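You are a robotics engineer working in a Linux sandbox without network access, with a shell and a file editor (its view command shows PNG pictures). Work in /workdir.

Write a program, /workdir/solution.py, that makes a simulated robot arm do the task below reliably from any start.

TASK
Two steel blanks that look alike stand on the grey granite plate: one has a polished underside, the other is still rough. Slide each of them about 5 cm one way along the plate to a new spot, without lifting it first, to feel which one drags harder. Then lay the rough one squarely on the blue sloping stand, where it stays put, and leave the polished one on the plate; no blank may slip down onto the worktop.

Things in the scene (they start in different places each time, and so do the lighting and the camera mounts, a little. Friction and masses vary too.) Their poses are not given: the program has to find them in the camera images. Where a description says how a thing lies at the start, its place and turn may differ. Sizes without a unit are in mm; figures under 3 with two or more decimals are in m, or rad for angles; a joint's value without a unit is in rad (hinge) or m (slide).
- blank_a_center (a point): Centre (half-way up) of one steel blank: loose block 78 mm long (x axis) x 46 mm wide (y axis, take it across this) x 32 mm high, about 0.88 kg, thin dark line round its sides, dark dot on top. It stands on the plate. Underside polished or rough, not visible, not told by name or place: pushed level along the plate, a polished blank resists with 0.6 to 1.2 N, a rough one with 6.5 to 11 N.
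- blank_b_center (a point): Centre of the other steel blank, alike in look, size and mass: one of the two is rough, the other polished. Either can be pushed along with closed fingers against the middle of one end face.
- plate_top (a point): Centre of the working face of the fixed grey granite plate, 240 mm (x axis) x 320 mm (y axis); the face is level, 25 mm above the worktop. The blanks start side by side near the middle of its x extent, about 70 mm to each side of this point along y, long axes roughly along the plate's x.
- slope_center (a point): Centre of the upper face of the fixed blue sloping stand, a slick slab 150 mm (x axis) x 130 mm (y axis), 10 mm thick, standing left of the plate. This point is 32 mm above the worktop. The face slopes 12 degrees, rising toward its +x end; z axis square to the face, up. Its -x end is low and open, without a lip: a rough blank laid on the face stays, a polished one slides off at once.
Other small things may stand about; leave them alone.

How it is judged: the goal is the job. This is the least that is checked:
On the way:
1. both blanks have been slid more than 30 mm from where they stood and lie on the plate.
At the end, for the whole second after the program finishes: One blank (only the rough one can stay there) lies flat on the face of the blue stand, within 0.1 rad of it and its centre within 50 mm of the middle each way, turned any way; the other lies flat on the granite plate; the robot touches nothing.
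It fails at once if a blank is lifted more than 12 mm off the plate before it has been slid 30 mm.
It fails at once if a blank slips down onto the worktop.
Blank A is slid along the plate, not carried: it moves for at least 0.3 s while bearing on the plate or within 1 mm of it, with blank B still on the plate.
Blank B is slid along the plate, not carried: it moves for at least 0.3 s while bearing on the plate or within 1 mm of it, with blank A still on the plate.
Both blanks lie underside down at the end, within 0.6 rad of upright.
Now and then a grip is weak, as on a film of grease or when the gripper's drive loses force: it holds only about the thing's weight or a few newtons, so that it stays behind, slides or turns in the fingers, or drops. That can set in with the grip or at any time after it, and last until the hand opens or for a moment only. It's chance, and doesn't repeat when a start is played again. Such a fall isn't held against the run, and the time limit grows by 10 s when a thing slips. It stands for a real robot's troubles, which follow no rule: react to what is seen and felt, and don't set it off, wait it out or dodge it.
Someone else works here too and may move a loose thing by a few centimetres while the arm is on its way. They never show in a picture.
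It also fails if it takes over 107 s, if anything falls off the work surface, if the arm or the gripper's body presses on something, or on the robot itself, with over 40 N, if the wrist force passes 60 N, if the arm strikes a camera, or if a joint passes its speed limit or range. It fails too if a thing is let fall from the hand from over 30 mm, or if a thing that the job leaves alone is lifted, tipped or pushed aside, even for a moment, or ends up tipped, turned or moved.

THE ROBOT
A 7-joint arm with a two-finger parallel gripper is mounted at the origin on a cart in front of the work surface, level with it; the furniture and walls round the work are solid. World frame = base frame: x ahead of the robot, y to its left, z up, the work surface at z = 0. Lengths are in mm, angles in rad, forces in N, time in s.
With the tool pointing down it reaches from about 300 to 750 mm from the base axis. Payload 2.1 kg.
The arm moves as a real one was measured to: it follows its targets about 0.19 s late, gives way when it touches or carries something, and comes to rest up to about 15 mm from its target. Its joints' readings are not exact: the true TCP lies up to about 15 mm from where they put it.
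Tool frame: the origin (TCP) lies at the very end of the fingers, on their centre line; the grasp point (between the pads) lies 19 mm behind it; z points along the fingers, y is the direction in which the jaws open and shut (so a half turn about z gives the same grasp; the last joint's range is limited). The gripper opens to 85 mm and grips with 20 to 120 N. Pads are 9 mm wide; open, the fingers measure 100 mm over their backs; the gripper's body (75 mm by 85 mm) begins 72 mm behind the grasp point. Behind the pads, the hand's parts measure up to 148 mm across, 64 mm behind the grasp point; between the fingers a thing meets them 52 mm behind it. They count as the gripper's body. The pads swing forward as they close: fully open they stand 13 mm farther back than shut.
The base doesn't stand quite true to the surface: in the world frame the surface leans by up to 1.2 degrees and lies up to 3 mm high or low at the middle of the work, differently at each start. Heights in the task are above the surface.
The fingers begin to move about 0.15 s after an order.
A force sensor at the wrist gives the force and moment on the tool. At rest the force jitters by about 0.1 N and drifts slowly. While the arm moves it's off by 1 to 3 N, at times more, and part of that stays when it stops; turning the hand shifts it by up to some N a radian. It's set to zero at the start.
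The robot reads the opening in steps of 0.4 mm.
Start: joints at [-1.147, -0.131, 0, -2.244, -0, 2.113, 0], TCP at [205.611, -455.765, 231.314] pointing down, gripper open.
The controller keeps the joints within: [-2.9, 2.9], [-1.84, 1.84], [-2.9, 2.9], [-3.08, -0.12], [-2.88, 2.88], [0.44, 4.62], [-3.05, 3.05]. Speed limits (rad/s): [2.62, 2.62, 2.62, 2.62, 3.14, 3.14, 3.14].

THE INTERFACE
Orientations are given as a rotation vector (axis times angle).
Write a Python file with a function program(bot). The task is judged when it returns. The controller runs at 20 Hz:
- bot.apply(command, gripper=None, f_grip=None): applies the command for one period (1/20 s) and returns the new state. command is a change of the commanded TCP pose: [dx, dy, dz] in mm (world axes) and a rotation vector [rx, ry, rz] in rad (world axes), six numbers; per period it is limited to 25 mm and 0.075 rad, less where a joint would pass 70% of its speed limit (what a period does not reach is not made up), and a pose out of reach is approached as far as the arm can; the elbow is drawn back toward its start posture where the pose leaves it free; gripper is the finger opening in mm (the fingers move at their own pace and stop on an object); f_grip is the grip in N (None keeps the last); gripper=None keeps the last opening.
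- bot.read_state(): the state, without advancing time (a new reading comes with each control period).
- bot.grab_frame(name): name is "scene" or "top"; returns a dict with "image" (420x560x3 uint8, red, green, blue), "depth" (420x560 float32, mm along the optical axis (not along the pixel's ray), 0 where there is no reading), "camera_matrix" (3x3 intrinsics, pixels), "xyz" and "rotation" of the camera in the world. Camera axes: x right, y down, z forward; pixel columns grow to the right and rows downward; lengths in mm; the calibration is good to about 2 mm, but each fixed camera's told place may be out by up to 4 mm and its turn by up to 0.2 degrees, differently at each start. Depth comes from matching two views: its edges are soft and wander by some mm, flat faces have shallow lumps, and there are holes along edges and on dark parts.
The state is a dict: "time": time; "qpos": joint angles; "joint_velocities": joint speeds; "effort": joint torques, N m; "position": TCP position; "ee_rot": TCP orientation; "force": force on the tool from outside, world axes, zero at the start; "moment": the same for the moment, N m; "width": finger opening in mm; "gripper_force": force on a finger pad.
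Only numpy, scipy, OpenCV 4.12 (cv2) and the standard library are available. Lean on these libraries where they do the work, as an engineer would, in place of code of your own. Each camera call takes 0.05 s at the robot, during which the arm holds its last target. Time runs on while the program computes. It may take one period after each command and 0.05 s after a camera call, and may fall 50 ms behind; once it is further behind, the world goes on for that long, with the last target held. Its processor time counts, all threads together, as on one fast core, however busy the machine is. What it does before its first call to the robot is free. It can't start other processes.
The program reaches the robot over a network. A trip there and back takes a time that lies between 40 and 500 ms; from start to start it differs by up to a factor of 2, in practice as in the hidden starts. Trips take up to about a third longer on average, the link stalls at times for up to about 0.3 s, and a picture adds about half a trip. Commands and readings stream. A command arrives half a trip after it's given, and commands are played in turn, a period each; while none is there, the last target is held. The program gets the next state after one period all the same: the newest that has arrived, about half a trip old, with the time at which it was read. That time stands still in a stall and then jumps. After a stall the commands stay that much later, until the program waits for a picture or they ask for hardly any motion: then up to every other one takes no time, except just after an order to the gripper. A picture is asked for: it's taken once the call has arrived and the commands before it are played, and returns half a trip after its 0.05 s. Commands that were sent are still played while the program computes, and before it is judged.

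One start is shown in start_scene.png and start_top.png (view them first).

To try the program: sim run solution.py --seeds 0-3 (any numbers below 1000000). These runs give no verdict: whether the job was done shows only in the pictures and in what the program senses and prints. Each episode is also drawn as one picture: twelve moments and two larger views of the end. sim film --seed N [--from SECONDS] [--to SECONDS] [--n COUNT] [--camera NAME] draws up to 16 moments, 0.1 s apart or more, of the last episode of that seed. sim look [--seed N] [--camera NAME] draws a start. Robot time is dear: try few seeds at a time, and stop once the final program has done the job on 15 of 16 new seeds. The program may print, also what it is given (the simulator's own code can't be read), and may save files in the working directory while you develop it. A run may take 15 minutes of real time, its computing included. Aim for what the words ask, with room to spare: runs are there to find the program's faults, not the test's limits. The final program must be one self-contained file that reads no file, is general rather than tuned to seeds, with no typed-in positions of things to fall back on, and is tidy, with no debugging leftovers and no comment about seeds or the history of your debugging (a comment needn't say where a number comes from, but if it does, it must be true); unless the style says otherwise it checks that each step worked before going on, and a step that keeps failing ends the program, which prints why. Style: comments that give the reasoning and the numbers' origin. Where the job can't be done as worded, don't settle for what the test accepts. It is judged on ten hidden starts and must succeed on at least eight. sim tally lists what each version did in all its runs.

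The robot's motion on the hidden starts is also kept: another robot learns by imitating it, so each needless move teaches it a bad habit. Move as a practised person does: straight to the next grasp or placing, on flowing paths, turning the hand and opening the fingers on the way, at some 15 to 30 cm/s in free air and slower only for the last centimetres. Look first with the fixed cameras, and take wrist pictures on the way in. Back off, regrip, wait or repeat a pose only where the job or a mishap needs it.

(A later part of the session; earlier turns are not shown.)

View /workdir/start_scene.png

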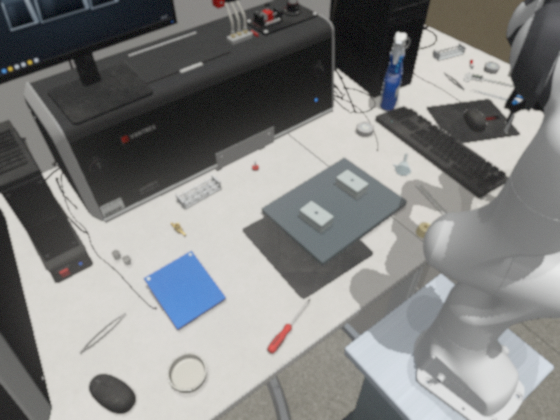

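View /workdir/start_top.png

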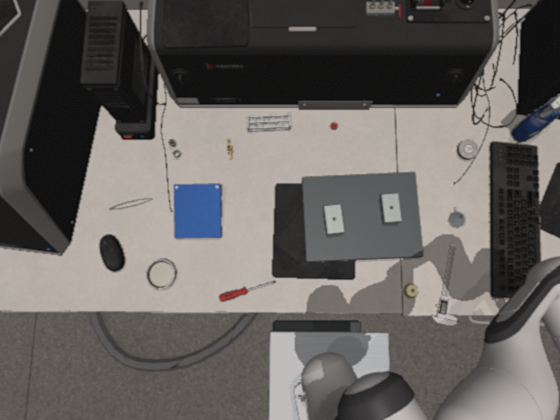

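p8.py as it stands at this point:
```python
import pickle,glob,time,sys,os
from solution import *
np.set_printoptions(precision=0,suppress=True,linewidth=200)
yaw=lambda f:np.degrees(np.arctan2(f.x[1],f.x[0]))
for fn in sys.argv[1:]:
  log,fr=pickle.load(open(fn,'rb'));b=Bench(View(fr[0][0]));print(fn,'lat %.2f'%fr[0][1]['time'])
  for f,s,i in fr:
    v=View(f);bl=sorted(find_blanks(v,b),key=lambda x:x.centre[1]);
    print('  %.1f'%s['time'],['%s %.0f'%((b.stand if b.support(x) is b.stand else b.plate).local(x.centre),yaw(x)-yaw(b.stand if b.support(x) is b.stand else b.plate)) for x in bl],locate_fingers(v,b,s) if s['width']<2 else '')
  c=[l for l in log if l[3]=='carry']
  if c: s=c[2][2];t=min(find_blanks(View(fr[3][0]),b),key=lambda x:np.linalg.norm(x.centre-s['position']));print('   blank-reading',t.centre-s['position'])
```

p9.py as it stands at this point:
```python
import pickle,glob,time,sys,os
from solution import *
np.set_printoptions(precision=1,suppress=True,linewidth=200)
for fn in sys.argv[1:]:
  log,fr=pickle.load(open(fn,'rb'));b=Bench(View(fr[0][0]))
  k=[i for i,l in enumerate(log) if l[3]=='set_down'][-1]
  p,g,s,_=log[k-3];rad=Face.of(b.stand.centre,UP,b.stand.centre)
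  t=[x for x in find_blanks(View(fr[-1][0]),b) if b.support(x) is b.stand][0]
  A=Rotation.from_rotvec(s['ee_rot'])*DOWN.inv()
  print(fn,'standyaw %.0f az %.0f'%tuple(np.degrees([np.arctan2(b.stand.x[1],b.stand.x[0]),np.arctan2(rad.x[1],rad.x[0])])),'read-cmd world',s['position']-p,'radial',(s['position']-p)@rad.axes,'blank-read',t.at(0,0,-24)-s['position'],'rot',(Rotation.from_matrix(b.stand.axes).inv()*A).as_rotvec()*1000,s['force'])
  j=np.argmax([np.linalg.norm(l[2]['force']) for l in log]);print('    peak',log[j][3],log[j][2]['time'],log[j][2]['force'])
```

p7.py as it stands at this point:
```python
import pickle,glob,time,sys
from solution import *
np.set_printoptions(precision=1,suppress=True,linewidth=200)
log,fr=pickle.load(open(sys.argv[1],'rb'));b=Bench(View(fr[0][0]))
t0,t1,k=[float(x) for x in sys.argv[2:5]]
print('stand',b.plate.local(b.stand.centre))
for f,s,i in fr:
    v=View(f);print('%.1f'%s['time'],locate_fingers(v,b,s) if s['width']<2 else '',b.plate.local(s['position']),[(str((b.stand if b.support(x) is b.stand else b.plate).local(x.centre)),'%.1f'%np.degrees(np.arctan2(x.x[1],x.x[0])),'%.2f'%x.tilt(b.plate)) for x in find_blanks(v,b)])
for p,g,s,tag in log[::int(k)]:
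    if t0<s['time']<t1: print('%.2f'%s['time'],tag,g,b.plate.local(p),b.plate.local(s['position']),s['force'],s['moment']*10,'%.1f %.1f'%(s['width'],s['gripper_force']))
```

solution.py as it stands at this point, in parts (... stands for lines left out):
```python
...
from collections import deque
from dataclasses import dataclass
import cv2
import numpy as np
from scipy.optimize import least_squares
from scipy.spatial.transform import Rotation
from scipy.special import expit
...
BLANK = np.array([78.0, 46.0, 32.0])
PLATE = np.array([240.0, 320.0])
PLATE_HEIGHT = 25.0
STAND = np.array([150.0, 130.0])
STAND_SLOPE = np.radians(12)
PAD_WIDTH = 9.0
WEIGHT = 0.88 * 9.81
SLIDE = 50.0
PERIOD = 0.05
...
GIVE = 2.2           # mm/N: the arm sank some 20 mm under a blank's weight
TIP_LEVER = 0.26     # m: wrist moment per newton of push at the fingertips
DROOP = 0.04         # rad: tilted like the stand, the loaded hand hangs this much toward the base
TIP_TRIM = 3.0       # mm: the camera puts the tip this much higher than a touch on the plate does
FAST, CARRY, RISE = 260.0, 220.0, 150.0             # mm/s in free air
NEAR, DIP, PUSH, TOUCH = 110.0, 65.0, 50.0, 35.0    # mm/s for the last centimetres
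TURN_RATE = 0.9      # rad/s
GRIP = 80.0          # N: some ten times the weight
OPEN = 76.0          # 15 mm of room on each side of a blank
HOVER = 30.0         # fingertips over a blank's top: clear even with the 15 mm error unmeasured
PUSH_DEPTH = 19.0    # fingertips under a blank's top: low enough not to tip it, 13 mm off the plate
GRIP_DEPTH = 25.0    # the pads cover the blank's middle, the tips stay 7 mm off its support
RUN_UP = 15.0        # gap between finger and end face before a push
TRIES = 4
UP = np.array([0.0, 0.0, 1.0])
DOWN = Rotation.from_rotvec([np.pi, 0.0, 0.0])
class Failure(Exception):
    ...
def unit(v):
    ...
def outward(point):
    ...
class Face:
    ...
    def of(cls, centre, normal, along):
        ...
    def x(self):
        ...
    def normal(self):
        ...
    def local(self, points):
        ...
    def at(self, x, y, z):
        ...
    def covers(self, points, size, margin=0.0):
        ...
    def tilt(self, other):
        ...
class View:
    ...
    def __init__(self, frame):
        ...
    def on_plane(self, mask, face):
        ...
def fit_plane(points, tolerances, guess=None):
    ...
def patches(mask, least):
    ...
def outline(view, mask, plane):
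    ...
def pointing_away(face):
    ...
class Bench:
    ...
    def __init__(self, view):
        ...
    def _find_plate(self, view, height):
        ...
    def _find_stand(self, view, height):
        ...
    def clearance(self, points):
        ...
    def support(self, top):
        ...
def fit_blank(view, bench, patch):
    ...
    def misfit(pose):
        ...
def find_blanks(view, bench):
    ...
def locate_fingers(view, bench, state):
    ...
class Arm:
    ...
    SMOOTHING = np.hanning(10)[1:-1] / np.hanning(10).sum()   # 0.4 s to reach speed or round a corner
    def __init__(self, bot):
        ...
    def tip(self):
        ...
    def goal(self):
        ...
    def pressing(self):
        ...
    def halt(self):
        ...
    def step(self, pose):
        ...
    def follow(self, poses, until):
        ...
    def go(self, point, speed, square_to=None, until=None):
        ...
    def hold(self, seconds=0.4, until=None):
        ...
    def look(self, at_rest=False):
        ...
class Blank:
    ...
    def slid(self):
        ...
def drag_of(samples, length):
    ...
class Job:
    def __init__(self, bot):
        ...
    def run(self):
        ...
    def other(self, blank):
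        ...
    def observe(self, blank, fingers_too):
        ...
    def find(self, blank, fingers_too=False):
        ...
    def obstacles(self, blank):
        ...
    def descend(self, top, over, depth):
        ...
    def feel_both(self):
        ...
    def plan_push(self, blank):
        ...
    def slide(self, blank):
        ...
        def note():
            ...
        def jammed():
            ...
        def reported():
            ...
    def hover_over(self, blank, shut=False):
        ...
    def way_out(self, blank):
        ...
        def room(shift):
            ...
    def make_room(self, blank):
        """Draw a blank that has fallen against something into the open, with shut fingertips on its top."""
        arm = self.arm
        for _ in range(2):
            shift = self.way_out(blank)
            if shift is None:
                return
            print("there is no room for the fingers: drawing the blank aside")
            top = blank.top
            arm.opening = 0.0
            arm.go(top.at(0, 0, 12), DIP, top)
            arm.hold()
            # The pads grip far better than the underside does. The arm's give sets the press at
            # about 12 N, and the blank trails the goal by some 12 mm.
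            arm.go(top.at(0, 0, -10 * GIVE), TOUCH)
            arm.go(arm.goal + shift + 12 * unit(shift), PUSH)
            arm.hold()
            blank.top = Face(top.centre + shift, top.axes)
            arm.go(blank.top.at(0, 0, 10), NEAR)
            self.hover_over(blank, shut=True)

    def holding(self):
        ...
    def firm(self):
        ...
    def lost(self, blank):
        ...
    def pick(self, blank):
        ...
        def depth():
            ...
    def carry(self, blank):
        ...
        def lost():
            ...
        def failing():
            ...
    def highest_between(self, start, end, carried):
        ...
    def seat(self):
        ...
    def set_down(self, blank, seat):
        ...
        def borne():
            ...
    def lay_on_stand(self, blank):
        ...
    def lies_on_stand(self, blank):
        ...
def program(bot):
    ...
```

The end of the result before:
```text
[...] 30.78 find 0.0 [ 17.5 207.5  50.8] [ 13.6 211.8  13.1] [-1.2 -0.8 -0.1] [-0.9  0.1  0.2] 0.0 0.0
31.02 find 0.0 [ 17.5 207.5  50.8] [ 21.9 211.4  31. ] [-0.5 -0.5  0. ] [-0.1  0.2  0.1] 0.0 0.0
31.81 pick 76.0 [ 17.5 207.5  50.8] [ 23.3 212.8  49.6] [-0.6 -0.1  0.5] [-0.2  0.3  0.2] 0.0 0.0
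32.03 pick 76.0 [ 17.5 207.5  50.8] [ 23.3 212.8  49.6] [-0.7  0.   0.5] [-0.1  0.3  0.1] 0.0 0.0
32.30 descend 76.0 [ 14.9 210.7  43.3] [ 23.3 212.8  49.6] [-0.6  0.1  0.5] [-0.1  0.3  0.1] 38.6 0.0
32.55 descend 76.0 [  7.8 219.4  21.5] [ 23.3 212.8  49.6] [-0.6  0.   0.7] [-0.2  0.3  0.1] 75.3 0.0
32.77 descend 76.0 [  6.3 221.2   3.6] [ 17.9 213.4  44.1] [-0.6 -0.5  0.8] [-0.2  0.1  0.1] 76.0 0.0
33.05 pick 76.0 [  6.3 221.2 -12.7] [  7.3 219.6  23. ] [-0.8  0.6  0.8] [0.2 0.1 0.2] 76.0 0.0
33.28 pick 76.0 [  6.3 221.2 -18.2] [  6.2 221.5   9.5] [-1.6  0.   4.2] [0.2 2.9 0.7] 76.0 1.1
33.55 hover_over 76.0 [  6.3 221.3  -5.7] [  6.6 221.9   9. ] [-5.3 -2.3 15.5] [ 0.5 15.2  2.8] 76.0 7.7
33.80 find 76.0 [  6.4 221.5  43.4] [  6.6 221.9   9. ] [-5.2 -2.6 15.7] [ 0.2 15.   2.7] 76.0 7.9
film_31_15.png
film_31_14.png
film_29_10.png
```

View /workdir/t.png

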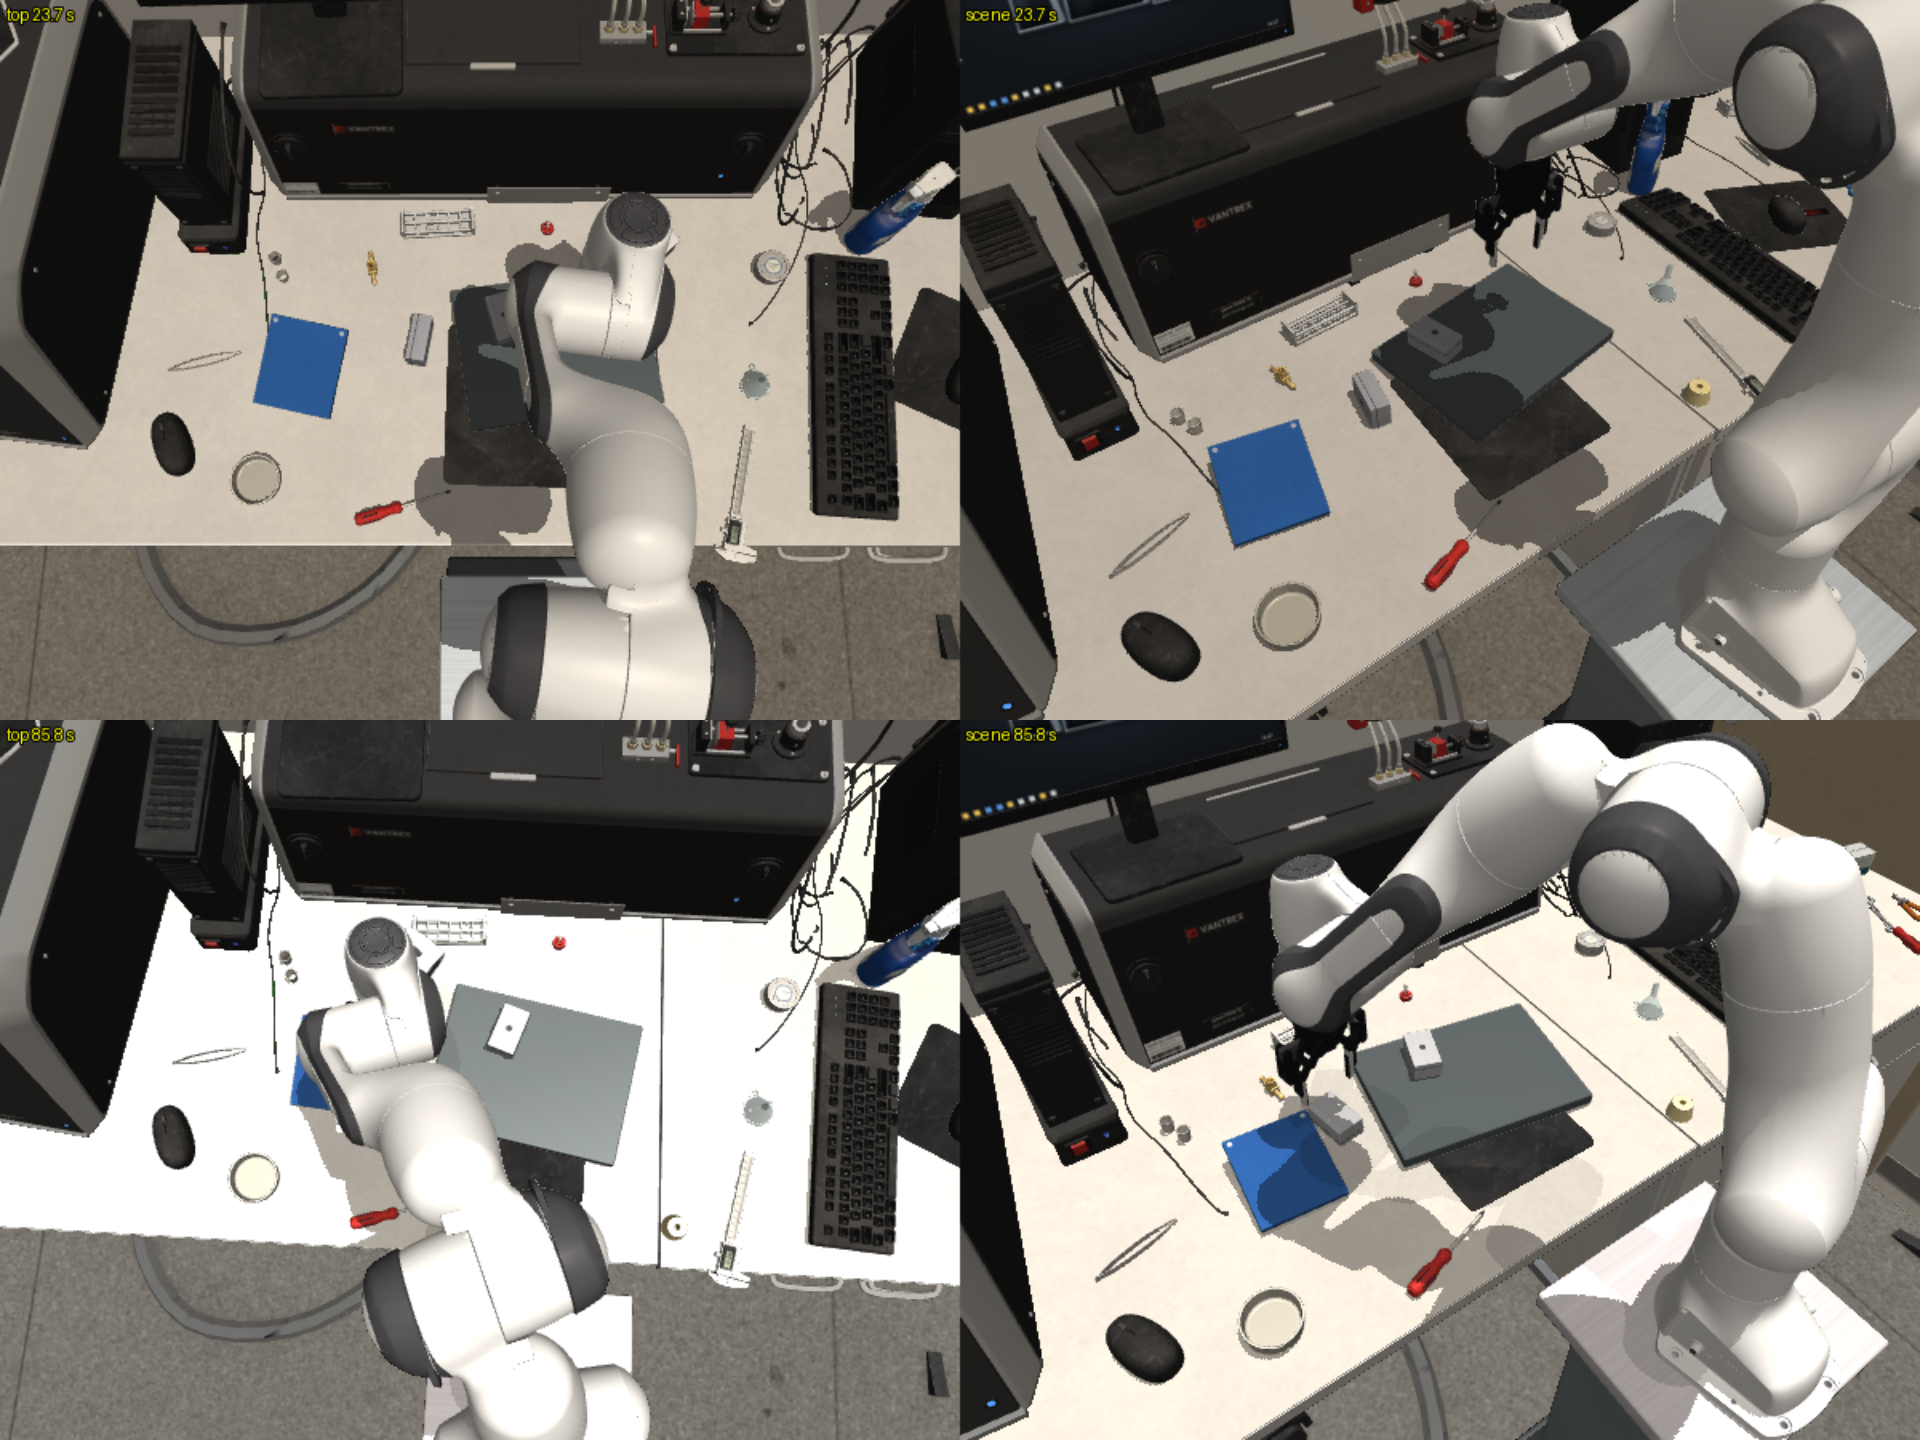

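```bash
cd /workdir; python3 - <<'E'
s=open('solution.py').read()
def between(a,b,new):
    global s
    i=s.index(a);j=s.index(b,i)
    s=s[:i]+new+s[j:]
between("            # The pads grip far better","            self.hover_over(blank, shut=True)","""            # The pads grip better than the underside does; the arm's give makes this a press of some 15 N.
            press = top.at(0, 0, -24)
            arm.go(press, TOUCH)
            arm.hold()
            # The blank follows only once the goal leads it by about 45 mm, and it goes some 10 mm
            # farther while the readings are on their way.
            way, length, origin = unit(shift), np.linalg.norm(shift), arm.tip
            arm.go(press + 30 * way, DIP)
            arm.go(press + shift + 70 * way, TOUCH / 2, until=lambda: (arm.tip - origin) @ way > max(4, length - 10))
            arm.hold()
            # Take up the lead before rising, or the fingers would flick the blank.
            blank.top = Face(top.centre + shift, top.axes)
            arm.go(press + shift, NEAR)
            arm.go(blank.top.at(0, 0, 10), NEAR)
""")
open('solution.py','w').write(s)
E
mk(){ sed "s/\[105,135,165,185,240,290\]\[.*%6\]/$1/" drop.py | cat solution.py devtail.py - > devdrop$1.py; }
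rm data/r*; mk 100; mk 290; (sim run devdrop100.py --seeds 15-15; sim run devdrop290.py --seeds 10-10) | grep -v drawn; python3 p8.py data/r*; rm data/r*;  cat solution.py devtail.py > dev.py; sim run dev.py --seeds 20-31 | grep -v -e drawn -e printed
```

```text
seed 15: ran (42.3 s, 0.44 s of it while the program computed)
  peaks (forces smoothed over 0.04 s; joint_speed as a share of its limit): {'wrist_N': 27.17, 'joint_speed': 0.51}
  printed:
    drop at 100
    right blank: drags 4.0 N
    left blank: drags 0.9 N
    the blank has slipped from the fingers
    the rough blank is not in place: taking it again
    there is no room for the fingers: drawing the blank aside
    there is no room for the fingers: drawing the blank aside
    done: the right blank is the rough one; it lies (5, -9) mm from the stand's middle
    data/r52765.pkl
1 run
seed 10: ran (36.67 s, 0.26 s of it while the program computed)
  peaks (forces smoothed over 0.04 s; joint_speed as a share of its limit): {'wrist_N': 24.0, 'joint_speed': 0.36}
  printed:
    drop at 290
    right blank: drags 1.0 N
    left blank: drags 3.6 N
    the blank has slipped from the fingers
    the rough blank is not in place: taking it again
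    there is no room for the fingers: drawing the blank aside
    done: the left blank is the rough one; it lies (5, -9) mm from the stand's middle
    data/r54108.pkl
1 run
data/r52765.pkl lat 0.30
  0.3 ['[ -4. -61.  32.] 9', '[ 1. 63. 31.] -7'] 
  3.4 ['[ -4. -60.  32.] 9', '[ 0. 64. 32.] -7'] [-11.   7.  -0.]
  8.3 ['[ 1. 63. 32.] -9'] [-11.   3.  -3.]
  12.7 ['[ 49. -49.  31.] 7', '[51. 53. 33.] -10'] 
  18.1 ['[54. 55. 32.] -9', '[-38. 230.   6.] 24'] 
  19.3 ['[52. 52. 33.] -10', '[-37. 230.   6.] 24'] 
  27.2 ['[52. 52. 31.] -11', '[ -2. 215.   6.] 22'] [-12.   4.  -3.]
  33.5 ['[53. 54. 32.] -12', '[  6. 206.   5.] 24'] [-12.   5.  -3.]
  40.8 ['[52. 53. 32.] -10', '[ 5. -9. 32.] -1'] 
   blank-reading [-7.  8. 20.]
data/r54108.pkl lat 0.43
  0.4 ['[ -3. -60.  32.] 8', '[-2. 63. 30.] -4'] 
  3.5 ['[ -2. -62.  31.] 9', '[-1. 64. 31.] -7'] [-7. 18.  5.]
  8.2 ['[-1. 63. 30.] -3'] [-7. 12.  5.]
  12.6 ['[ 47. -54.  33.] 7', '[47. 63. 30.] -4'] 
  18.9 ['[ 46. -53.  31.] 7', '[-65. 358.   6.] -28'] 
  27.2 ['[ 48. -53.  32.] 5', '[-47. 329.   6.] -24'] [-9.  8. -2.]
  35.1 ['[ 46. -53.  32.] 7', '[ 5. -9. 32.] 4'] 
   blank-reading [-5. 16. 27.]
seed 20: ran (22.1 s, 0.24 s of it while the program computed)
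  peaks (forces smoothed over 0.04 s; joint_speed as a share of its limit): {'wrist_N': 9.9, 'joint_speed': 0.44}
    right blank: drags 2.8 N
    left blank: drags 0.7 N
    done: the right blank is the rough one; it lies (3, -12) mm from the stand's middle
    data/r54653.pkl
seed 21: ran (23.46 s, 0.23 s of it while the program computed)
  peaks (forces smoothed over 0.04 s; joint_speed as a share of its limit): {'wrist_N': 11.24, 'joint_speed': 0.28}
    right blank: drags 3.7 N
    left blank: drags 0.9 N
    done: the right blank is the rough one; it lies (3, -10) mm from the stand's middle
    data/r54841.pkl
seed 22: ran (22.52 s, 0.23 s of it while the program computed)
  peaks (forces smoothed over 0.04 s; joint_speed as a share of its limit): {'wrist_N': 10.76, 'joint_speed': 0.41}
    right blank: drags 3.8 N
    left blank: drags 1.1 N
    done: the right blank is the rough one; it lies (-1, -13) mm from the stand's middle
    data/r55645.pkl
seed 23: ran (22.14 s, 0.23 s of it while the program computed)
  peaks (forces smoothed over 0.04 s; joint_speed as a share of its limit): {'wrist_N': 13.3, 'joint_speed': 0.37}
    right blank: drags 1.1 N
    left blank: drags 3.6 N
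    done: the left blank is the rough one; it lies (2, -11) mm from the stand's middle
    data/r53189.pkl
seed 24: ran (27.42 s, 0.19 s of it while the program computed)
  peaks (forces smoothed over 0.04 s; joint_speed as a share of its limit): {'wrist_N': 11.3, 'joint_speed': 0.34}
    right blank: drags 0.8 N
    left blank: drags 2.9 N
    the blank has slipped from the fingers
    the rough blank is not in place: taking it again
    done: the left blank is the rough one; it lies (5, -15) mm from the stand's middle
    data/r53045.pkl
seed 25: ran (20.48 s, 0.23 s of it while the program computed)
  peaks (forces smoothed over 0.04 s; joint_speed as a share of its limit): {'wrist_N': 11.85, 'joint_speed': 0.42}
    right blank: drags 0.9 N
    left blank: drags 3.2 N
    done: the left blank is the rough one; it lies (-2, -11) mm from the stand's middle
    data/r53212.pkl
seed 26: ran (21.95 s, 0.16 s of it while the program computed)
  peaks (forces smoothed over 0.04 s; joint_speed as a share of its limit): {'wrist_N': 11.62, 'joint_speed': 0.44}
    right blank: drags 3.5 N
    left blank: drags 1.2 N
    done: the right blank is the rough one; it lies (-5, -11) mm from the stand's middle
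    data/r56314.pkl
seed 27: ran (22.2 s, 0.19 s of it while the program computed)
  peaks (forces smoothed over 0.04 s; joint_speed as a share of its limit): {'wrist_N': 12.23, 'joint_speed': 0.43}
    right blank: drags 0.9 N
    left blank: drags 3.6 N
    done: the left blank is the rough one; it lies (0, -13) mm from the stand's middle
    data/r54863.pkl
seed 28: ran (22.12 s, 0.28 s of it while the program computed)
  peaks (forces smoothed over 0.04 s; joint_speed as a share of its limit): {'wrist_N': 13.05, 'joint_speed': 0.36}
    right blank: drags 0.8 N
    left blank: drags 2.8 N
    done: the left blank is the rough one; it lies (7, -14) mm from the stand's middle
    data/r54466.pkl
seed 29: ran (22.67 s, 0.17 s of it while the program computed)
  peaks (forces smoothed over 0.04 s; joint_speed as a share of its limit): {'wrist_N': 12.0, 'joint_speed': 0.43}
    right blank: drags 1.0 N
    left blank: drags 3.5 N
    done: the left blank is the rough one; it lies (-4, -12) mm from the stand's middle
    data/r55747.pkl
seed 30: ran (22.35 s, 0.25 s of it while the program computed)
  peaks (forces smoothed over 0.04 s; joint_speed as a share of its limit): {'wrist_N': 11.54, 'joint_speed': 0.41}
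    right blank: drags 3.6 N
    left blank: drags 1.0 N
    done: the right blank is the rough one; it lies (2, -13) mm from the stand's middle
    data/r55068.pkl
seed 31: ran (21.47 s, 0.17 s of it while the program computed)
  peaks (forces smoothed over 0.04 s; joint_speed as a share of its limit): {'wrist_N': 9.7, 'joint_speed': 0.35}
    right blank: drags 0.9 N
    left blank: drags 3.6 N
    done: the left blank is the rough one; it lies (5, -15) mm from the stand's middle
    data/r51738.pkl
12 run
```

```bash
cd /workdir; python3 p8.py data/r*; python3 p9.py data/r*; python3 p7.py data/r53045.pkl 14 18 2 | tail -38
```

```text
data/r51738.pkl lat 0.28
  0.3 ['[ 19. -74.  32.] -7', '[ 8. 62. 31.] 11'] 
  3.2 ['[ 15. -73.  31.] -7', '[ 9. 62. 31.] 13'] [-7. 15.  4.]
  7.7 ['[ 9. 61. 31.] 10'] [-9. 12.  5.]
  12.0 ['[ 65. -79.  31.] -5', '[53. 69. 32.] 8'] 
  20.0 ['[ 64. -80.  32.] -6', '[  5. -15.  31.] 5'] 
   blank-reading [-7. 14. 27.]
data/r53045.pkl lat 0.47
  0.5 ['[ 10. -65.  32.] -11', '[ 6. 70. 32.] 2'] 
  3.5 ['[  9. -65.  32.] -11', '[ 5. 70. 31.] 0'] [-6. 17.  3.]
  8.2 ['[ 4. 70. 31.] 1'] [-8. 16.  4.]
  12.6 ['[ 59. -76.  31.] -9', '[54. 75. 32.] 1'] 
  17.3 ['[ 60. -75.  32.] -11', '[54. 79. 33.] 0'] 
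  25.9 ['[ 58. -75.  31.] -13', '[  5. -15.  32.] 1'] 
   blank-reading [-4. 17. 25.]
data/r53189.pkl lat 0.38
  0.4 ['[  7. -71.  34.] -6', '[ 8. 76. 32.] -4'] 
  3.5 ['[  6. -72.  33.] -7', '[ 8. 76. 32.] -5'] [-7.  8. -4.]
  8.4 ['[ 6. 76. 32.] -5'] [-9.  9.  4.]
  12.7 ['[ 56. -74.  31.] -7', '[54. 76. 31.] -2'] 
  20.6 ['[ 56. -74.  31.] -6', '[  2. -11.  31.] -2'] 
   blank-reading [-5.  9. 22.]
data/r53212.pkl lat 0.30
  0.3 ['[-13. -74.  33.] 2', '[-20.  65.  32.] 9'] 
  2.9 ['[-14. -75.  34.] 3', '[-19.  64.  32.] 8'] [-8.  7. -2.]
  7.2 ['[-19.  64.  32.] 8'] [-12.   5.  -6.]
  11.5 ['[ 39. -76.  32.] 4', '[31. 71. 31.] 10'] 
  19.0 ['[ 39. -77.  33.] 4', '[ -2. -11.  32.] -1'] 
   blank-reading [-6.  5. 19.]
data/r54466.pkl lat 0.43
  0.4 ['[  2. -65.  32.] 12', '[-18.  65.  32.] 6'] 
  3.5 ['[ -0. -64.  33.] 12', '[-17.  65.  32.] 7'] [-11.  18.  -2.]
  8.2 ['[-18.  65.  32.] 6'] [-13.  14.   1.]
  12.6 ['[ 50. -52.  32.] 13', '[33. 73. 33.] 8'] 
  20.6 ['[ 52. -53.  34.] 12', '[  7. -14.  32.] 1'] 
   blank-reading [-9. 15. 21.]
data/r54653.pkl lat 0.33
  0.3 ['[  4. -70.  32.] -6', '[-5. 60. 32.] 8'] 
  3.2 ['[  5. -70.  32.] -7', '[-4. 60. 31.] 7'] [-8.  8.  7.]
  7.9 ['[-4. 60. 31.] 9'] [-9.  8.  4.]
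  12.3 ['[ 56. -78.  31.] -7', '[49. 70. 32.] 11'] 
  20.6 ['[50. 69. 32.] 13', '[  3. -12.  32.] -1'] 
   blank-reading [-5.  9. 27.]
data/r54841.pkl lat 0.39
  0.4 ['[ 18. -65.  32.] 3', '[ 3. 82. 33.] -10'] 
  3.6 ['[ 17. -65.  31.] 2', '[ 4. 82. 33.] -9'] [-3.  9.  2.]
  8.5 ['[ 4. 82. 33.] -10'] [-6.  4.  3.]
  13.3 ['[ 67. -61.  32.] 3', '[54. 76. 31.] -9'] 
  21.9 ['[  3. -10.  32.] 1'] 
   blank-reading [-1.  9. 24.]
data/r54863.pkl lat 0.42
  0.4 ['[ -9. -60.  32.] -5', '[15. 76. 33.] -8'] 
  3.2 ['[ -8. -61.  31.] -5', '[16. 77. 33.] -8'] [-6. 14. -2.]
  7.9 ['[14. 77. 33.] -8'] [-6. 14.  4.]
  12.3 ['[ 47. -62.  31.] -5', '[66. 71. 32.] -6'] 
  20.6 ['[ 47. -63.  31.] -7', '[  0. -13.  32.] -1'] 
   blank-reading [-3. 12. 23.]
data/r55068.pkl lat 0.34
  0.3 ['[ -5. -68.  31.] -1', '[14. 80. 30.] -13'] 
  3.0 ['[ -3. -67.  30.] 1', '[14. 79. 32.] -13'] [-5. 17.  3.]
  7.7 ['[13. 80. 31.] -12'] [-6. 12.  4.]
  12.3 ['[ 47. -68.  32.] 1', '[62. 68. 33.] -14'] 
  20.9 ['[64. 67. 33.] -14', '[  2. -13.  32.] 2'] 
   blank-reading [-3. 15. 25.]
data/r55645.pkl lat 0.33
  0.3 ['[-18. -68.  30.] -10', '[-2. 82. 32.] 5'] 
  3.2 ['[-19. -67.  30.] -12', '[-4. 81. 31.] 8'] [-8. 11. -7.]
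  8.1 ['[-3. 81. 32.] 9'] [-12.  11.  -3.]
  12.6 ['[ 31. -81.  32.] -13', '[49. 88. 32.] 7'] 
  21.0 ['[48. 91. 32.] 8', '[ -1. -13.  32.] -2'] 
   blank-reading [-6. 12. 17.]
data/r55747.pkl lat 0.50
  0.5 ['[-19. -73.  31.] -1', '[-13.  62.  32.] 3'] 
  3.3 ['[-20. -73.  30.] -4', '[-14.  62.  32.] 4'] [-2.  7.  6.]
  8.2 ['[-15.  62.  31.] 4'] [-2.  5.  2.]
  12.7 ['[ 35. -77.  30.] -7', '[34. 69. 31.] 7'] 
  21.1 ['[ 35. -77.  31.] -6', '[ -4. -12.  33.] -0'] 
   blank-reading [ 0.  4. 27.]
data/r56314.pkl lat 0.28
  0.3 ['[  3. -76.  32.] -3', '[12. 71. 31.] -6'] 
  3.1 ['[  5. -75.  31.] -4', '[13. 70. 31.] -9'] [-3. 17. -6.]
  7.8 ['[14. 71. 31.] -7'] [-6. 17. -7.]
  12.2 ['[ 53. -82.  32.] -8', '[63. 67. 32.] -3'] 
  20.5 ['[63. 67. 31.] -2', '[ -5. -11.  32.] 3'] 
   blank-reading [-1. 19. 15.]
data/r51738.pkl standyaw -10 az 39 read-cmd world [-9.  -8.5 -0.7] radial [-12.3  -0.9  -0.7] blank-read [-3.8 -0.7  2.1] rot [8.4 0.2 6.3] [-4.3 -1.7 -0.1]
    peak pick 13.9417 [-10.1  -2.9  17.6]
data/r53045.pkl standyaw -21 az 31 read-cmd world [-9.9 -6.   1.5] radial [-11.5  -0.1   1.5] blank-read [-6.7  1.9 -1.2] rot [11.3 -1.2  7. ] [-3.6 -1.4  1.5]
    peak pick 14.75 [-5.5 -1.8 22.3]
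data/r53189.pkl standyaw 2 az 36 read-cmd world [-10.1  -9.2  -1.1] radial [-13.6  -1.4  -1.1] blank-read [-3.3  0.8 -2. ] rot [4.  0.1 7.2] [-4.7 -1.4  0.6]
    peak set_down 18.3083 [-9.3 -4.4  2.9]
data/r53212.pkl standyaw 5 az 33 read-cmd world [-11.2  -7.8  -2.9] radial [-13.6  -0.6  -2.9] blank-read [-7.5 -2.9 -4.2] rot [6.2 0.2 9.7] [-3.4 -1.  -0.4]
    peak carry 14.1833 [-0.6  0.1 -9.7]
data/r54466.pkl standyaw -15 az 40 read-cmd world [-9.  -7.6 -0.3] radial [-11.7  -0.1  -0.3] blank-read [-7.7  1.2 -3. ] rot [11.8 -0.2  6.3] [-3.  -1.3  0.1]
    peak pick 14.7 [-6.2 -7.2 21. ]
data/r54653.pkl standyaw 15 az 33 read-cmd world [-8.  -7.6  0. ] radial [-10.9  -2.1   0. ] blank-read [-2.8 -0.5  1.5] rot [  0.2 -14.6   6.1] [-6.4 -3.9  4.5]
    peak pick 14.175 [-5.8  7.2 19.7]
data/r54841.pkl standyaw -13 az 51 read-cmd world [-7.9 -9.5 -1. ] radial [-12.3   0.   -1. ] blank-read [-1.7 -2.6  1.4] rot [10.8 -0.7 11. ] [-3.1 -1.7 -0.1]
    peak set_down 19.6583 [-6.6 -6.7 12.6]
data/r54863.pkl standyaw 11 az 40 read-cmd world [ -9.5 -10.2  -2.8] radial [-13.9  -1.8  -2.8] blank-read [-0.6  5.2 -0.5] rot [-2.  -2.6  9.2] [-6.9 -3.6  6.9]
    peak pick 14.55 [-4.9 12.9 22.9]
data/r55068.pkl standyaw 5 az 34 read-cmd world [-10.2  -8.7  -1.9] radial [-13.3  -1.5  -1.9] blank-read [0.5 4.  1.3] rot [-2.9 -6.6  8.2] [-8.  -4.6  7.2]
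    peak set_down 19.0167 [-8.3 -4.6  7.4]
data/r55645.pkl standyaw -4 az 32 read-cmd world [-11.7  -8.2  -1.6] radial [-14.3  -0.8  -1.6] blank-read [-8.6  1.1 -7.8] rot [4.6 2.9 4.9] [-3.2 -1.5 -0.4]
    peak set_down 18.9 [-7.9 -4.5  9.1]
data/r55747.pkl standyaw 16 az 36 read-cmd world [-9.6 -9.  -1.9] radial [-13.   -1.6  -1.9] blank-read [-1.  -3.2  2.3] rot [ 0.4 -3.4 10. ] [-6.9 -3.2  5.6]
    peak pick 14.9667 [-14.3   3.7  27.1]
data/r56314.pkl standyaw 3 az 28 read-cmd world [-11.7  -6.8  -3.9] radial [-13.6  -0.5  -3.9] blank-read [-4.6  7.8 -8.7] rot [4.5 0.1 8.6] [-5.9 -2.4  3.6]
    peak pick 14.0083 [-4.4  6.8 14.8]
3.5 [-6.2 17.3  3.5] [-58.9 -95.2  63.3] [('[ 4.6 70.5 31.3]', '0.3', '0.00'), ('[  9.1 -64.8  31.9]', '-11.5', '0.00')]
8.2 [-8.5 16.5  3.7] [-44.6   5.3  56.5] [('[ 4.3 69.8 30.6]', '0.8', '0.00')]
12.6  [62.  52.1 59.5] [('[53.9 74.6 32.3]', '0.5', '0.00'), ('[ 59.2 -75.6  31.4]', '-8.9', '0.00')]
17.3  [57.7 56.1 59.6] [('[ 59.7 -74.7  32.2]', '-11.1', '0.00'), ('[53.9 79.2 32.8]', '0.0', '0.00')]
25.9  [-62.6 431.9  85.1] [('[  4.6 -14.8  31.5]', '-19.9', '0.22'), ('[ 57.9 -74.8  30.9]', '-12.6', '0.00')]
14.11 pick 0.0 [61.2 57.7  3.9] [55.9 56.8  8.4] [-0.2 -0.8 -0.1] [-0.1  0.4  0.1] 76.0 0.0
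14.21 pick 0.0 [61.2 57.7  3.9] [55.6 56.9  5.9] [ 0.3 -0.3 -0.6] [-0.1  0.3  0.1] 76.0 0.0
14.30 pick 0.0 [61.2 57.7  3.9] [55.6 56.9  5.4] [ 0.1 -0.1 -0.5] [-0.1  0.3  0. ] 76.0 0.0
14.37 pick 0.0 [61.2 57.7  3.9] [55.8 56.9  5.5] [ 0.1 -0.1  0. ] [-0.1  0.3  0.1] 76.0 0.0
14.51 pick 0.0 [61.2 57.7  3.9] [56.2 56.9  5.8] [ 0.1 -0.1 -0.1] [-0.1  0.3  0. ] 76.0 0.0
14.59 pick 0.0 [61.2 57.7  3.9] [56.4 56.9  5.9] [ 0.3 -0.4 -0.4] [-0.2  0.2  0.1] 69.0 0.0
14.69 pick 0.0 [61.2 57.7  3.9] [56.4 56.9  5.9] [ 0.3 -0.2 -0.3] [-0.2  0.2  0. ] 54.0 0.0
14.75 pick 0.0 [61.2 57.7  3.9] [56.7 57.7  6.1] [-5.5 -1.8 22.3] [-8.8 17.9 -0.2] 45.3 23.1
14.91 carry 0.0 [61.2 57.7  4.1] [57.3 57.3  7. ] [-0.6  0.   1.4] [-0.7  3.3 -0.1] 42.9 86.9
14.98 carry 0.0 [61.1 57.7  7.3] [57.7 57.3  7.1] [-0.2  0.   0.3] [-0.7  0.8  0.4] 42.9 84.4
15.09 carry 0.0 [60.7 57.8 16.6] [57.7 57.3  7. ] [ 0.8 -0.3 -0.6] [-2.5 -0.8  0.3] 44.1 48.8
15.21 carry 0.0 [60.6 57.8 17.4] [57.7 57.3  7. ] [ 0.8 -0.2 -0.4] [-1.4 -1.4  0.3] 44.5 46.3
15.28 carry 0.0 [60.5 57.9 21.6] [57.7 57.3  7. ] [ 0.9 -0.  -0.3] [-1.2 -1.3  0.2] 44.5 46.3
15.41 carry 0.0 [60.1 57.9 30.2] [57.7 57.3  7. ] [ 0.8 -0.  -0.4] [-1.2 -1.3  0.1] 44.5 46.3
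15.49 carry 0.0 [59.7 58.1 40.8] [57.7 57.3  7. ] [ 0.3  0.1 -1.1] [-0.8  0.4  0.1] 44.5 46.3
15.61 carry 0.0 [59.2 58.2 51.6] [57.9 57.2  7.1] [-0.8  0.3 -2.3] [0.1 3.4 0.1] 44.5 46.1
15.70 carry 0.0 [58.8 58.3 62.4] [57.9 57.2  7.1] [-0.7  0.3 -3. ] [0.  3.  0.2] 44.5 46.1
15.80 carry 0.0 [58.4 58.4 72.3] [58.2 57.2  7.5] [-0.5  0.2 -3.8] [0.3 1.9 0.3] 44.5 45.6
15.86 carry 0.0 [58.1 58.4 78.9] [58.7 57.2  8.5] [-0.8  0.1 -4.1] [0.6 2.7 0.2] 44.5 44.4
16.01 carry 0.0 [58.  58.4 81. ] [61.1 57.3 16.6] [-0.4  0.6 -3.9] [1.8 1.4 0.2] 44.5 35.7
16.06 carry 0.0 [58.  58.5 81.2] [61.9 57.3 21.5] [-0.2  0.3 -3.1] [1.7 1.1 0.1] 44.5 30.5
16.21 carry 0.0 [58.  58.5 81.2] [64.2 54.8 40.8] [-0.4 -0.7 -0.6] [-0.7  0.5  0.1] 28.8 0.0
16.31 hover_over 76.0 [58.3 58.4 79.6] [65.3 53.5 56. ] [-0.3 -0.3 -0.4] [-0.2  0.3  0.2] 4.3 0.0
16.40 find 76.0 [59.8 58.  72.3] [65.5 53.9 68. ] [ 0.3 -0.4  0.8] [-0.1  0.4  0.1] 0.0 0.0
16.49 find 76.0 [61.7 57.5 63.1] [65.4 54.4 76.2] [ 0.2 -0.9  1.2] [0.  0.7 0.2] 0.0 0.0
16.59 find 76.0 [62.6 57.3 58.9] [65.4 54.8 80.3] [-0.1 -0.6  0.5] [0.  0.6 0.1] 0.0 0.0
16.70 find 76.0 [62.6 57.3 58.6] [65.2 54.9 80.6] [-0.3 -0.4 -0.1] [0.  0.9 0.2] 0.0 0.0
17.45 descend 76.0 [62.6 57.5 57.8] [57.7 56.  59.4] [-0.2 -0.7 -0.2] [-0.1  0.3  0.2] 76.0 0.0
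17.55 descend 76.0 [62.2 58.8 53.4] [57.8 56.  59.5] [-0.1 -0.3 -0. ] [-0.1  0.3  0.1] 76.0 0.0
17.63 descend 76.0 [61.6 60.8 45.2] [57.8 56.  59.5] [-0.2 -0.4 -0.2] [-0.1  0.3  0.1] 76.0 0.0
17.73 descend 76.0 [61.3 62.1 36.7] [57.8 56.  59.5] [-0.1 -0.4 -0.3] [-0.1  0.3  0.1] 76.0 0.0
17.83 descend 76.0 [61.2 62.3 29.7] [57.8 56.  59.5] [-0.1 -0.4 -0.2] [-0.1  0.2  0.1] 76.0 0.0
17.92 descend 76.0 [61.2 62.3 22.9] [57.8 56.  59.5] [-0.1 -0.6 -0.1] [-0.1  0.3  0.2] 76.0 0.0
```

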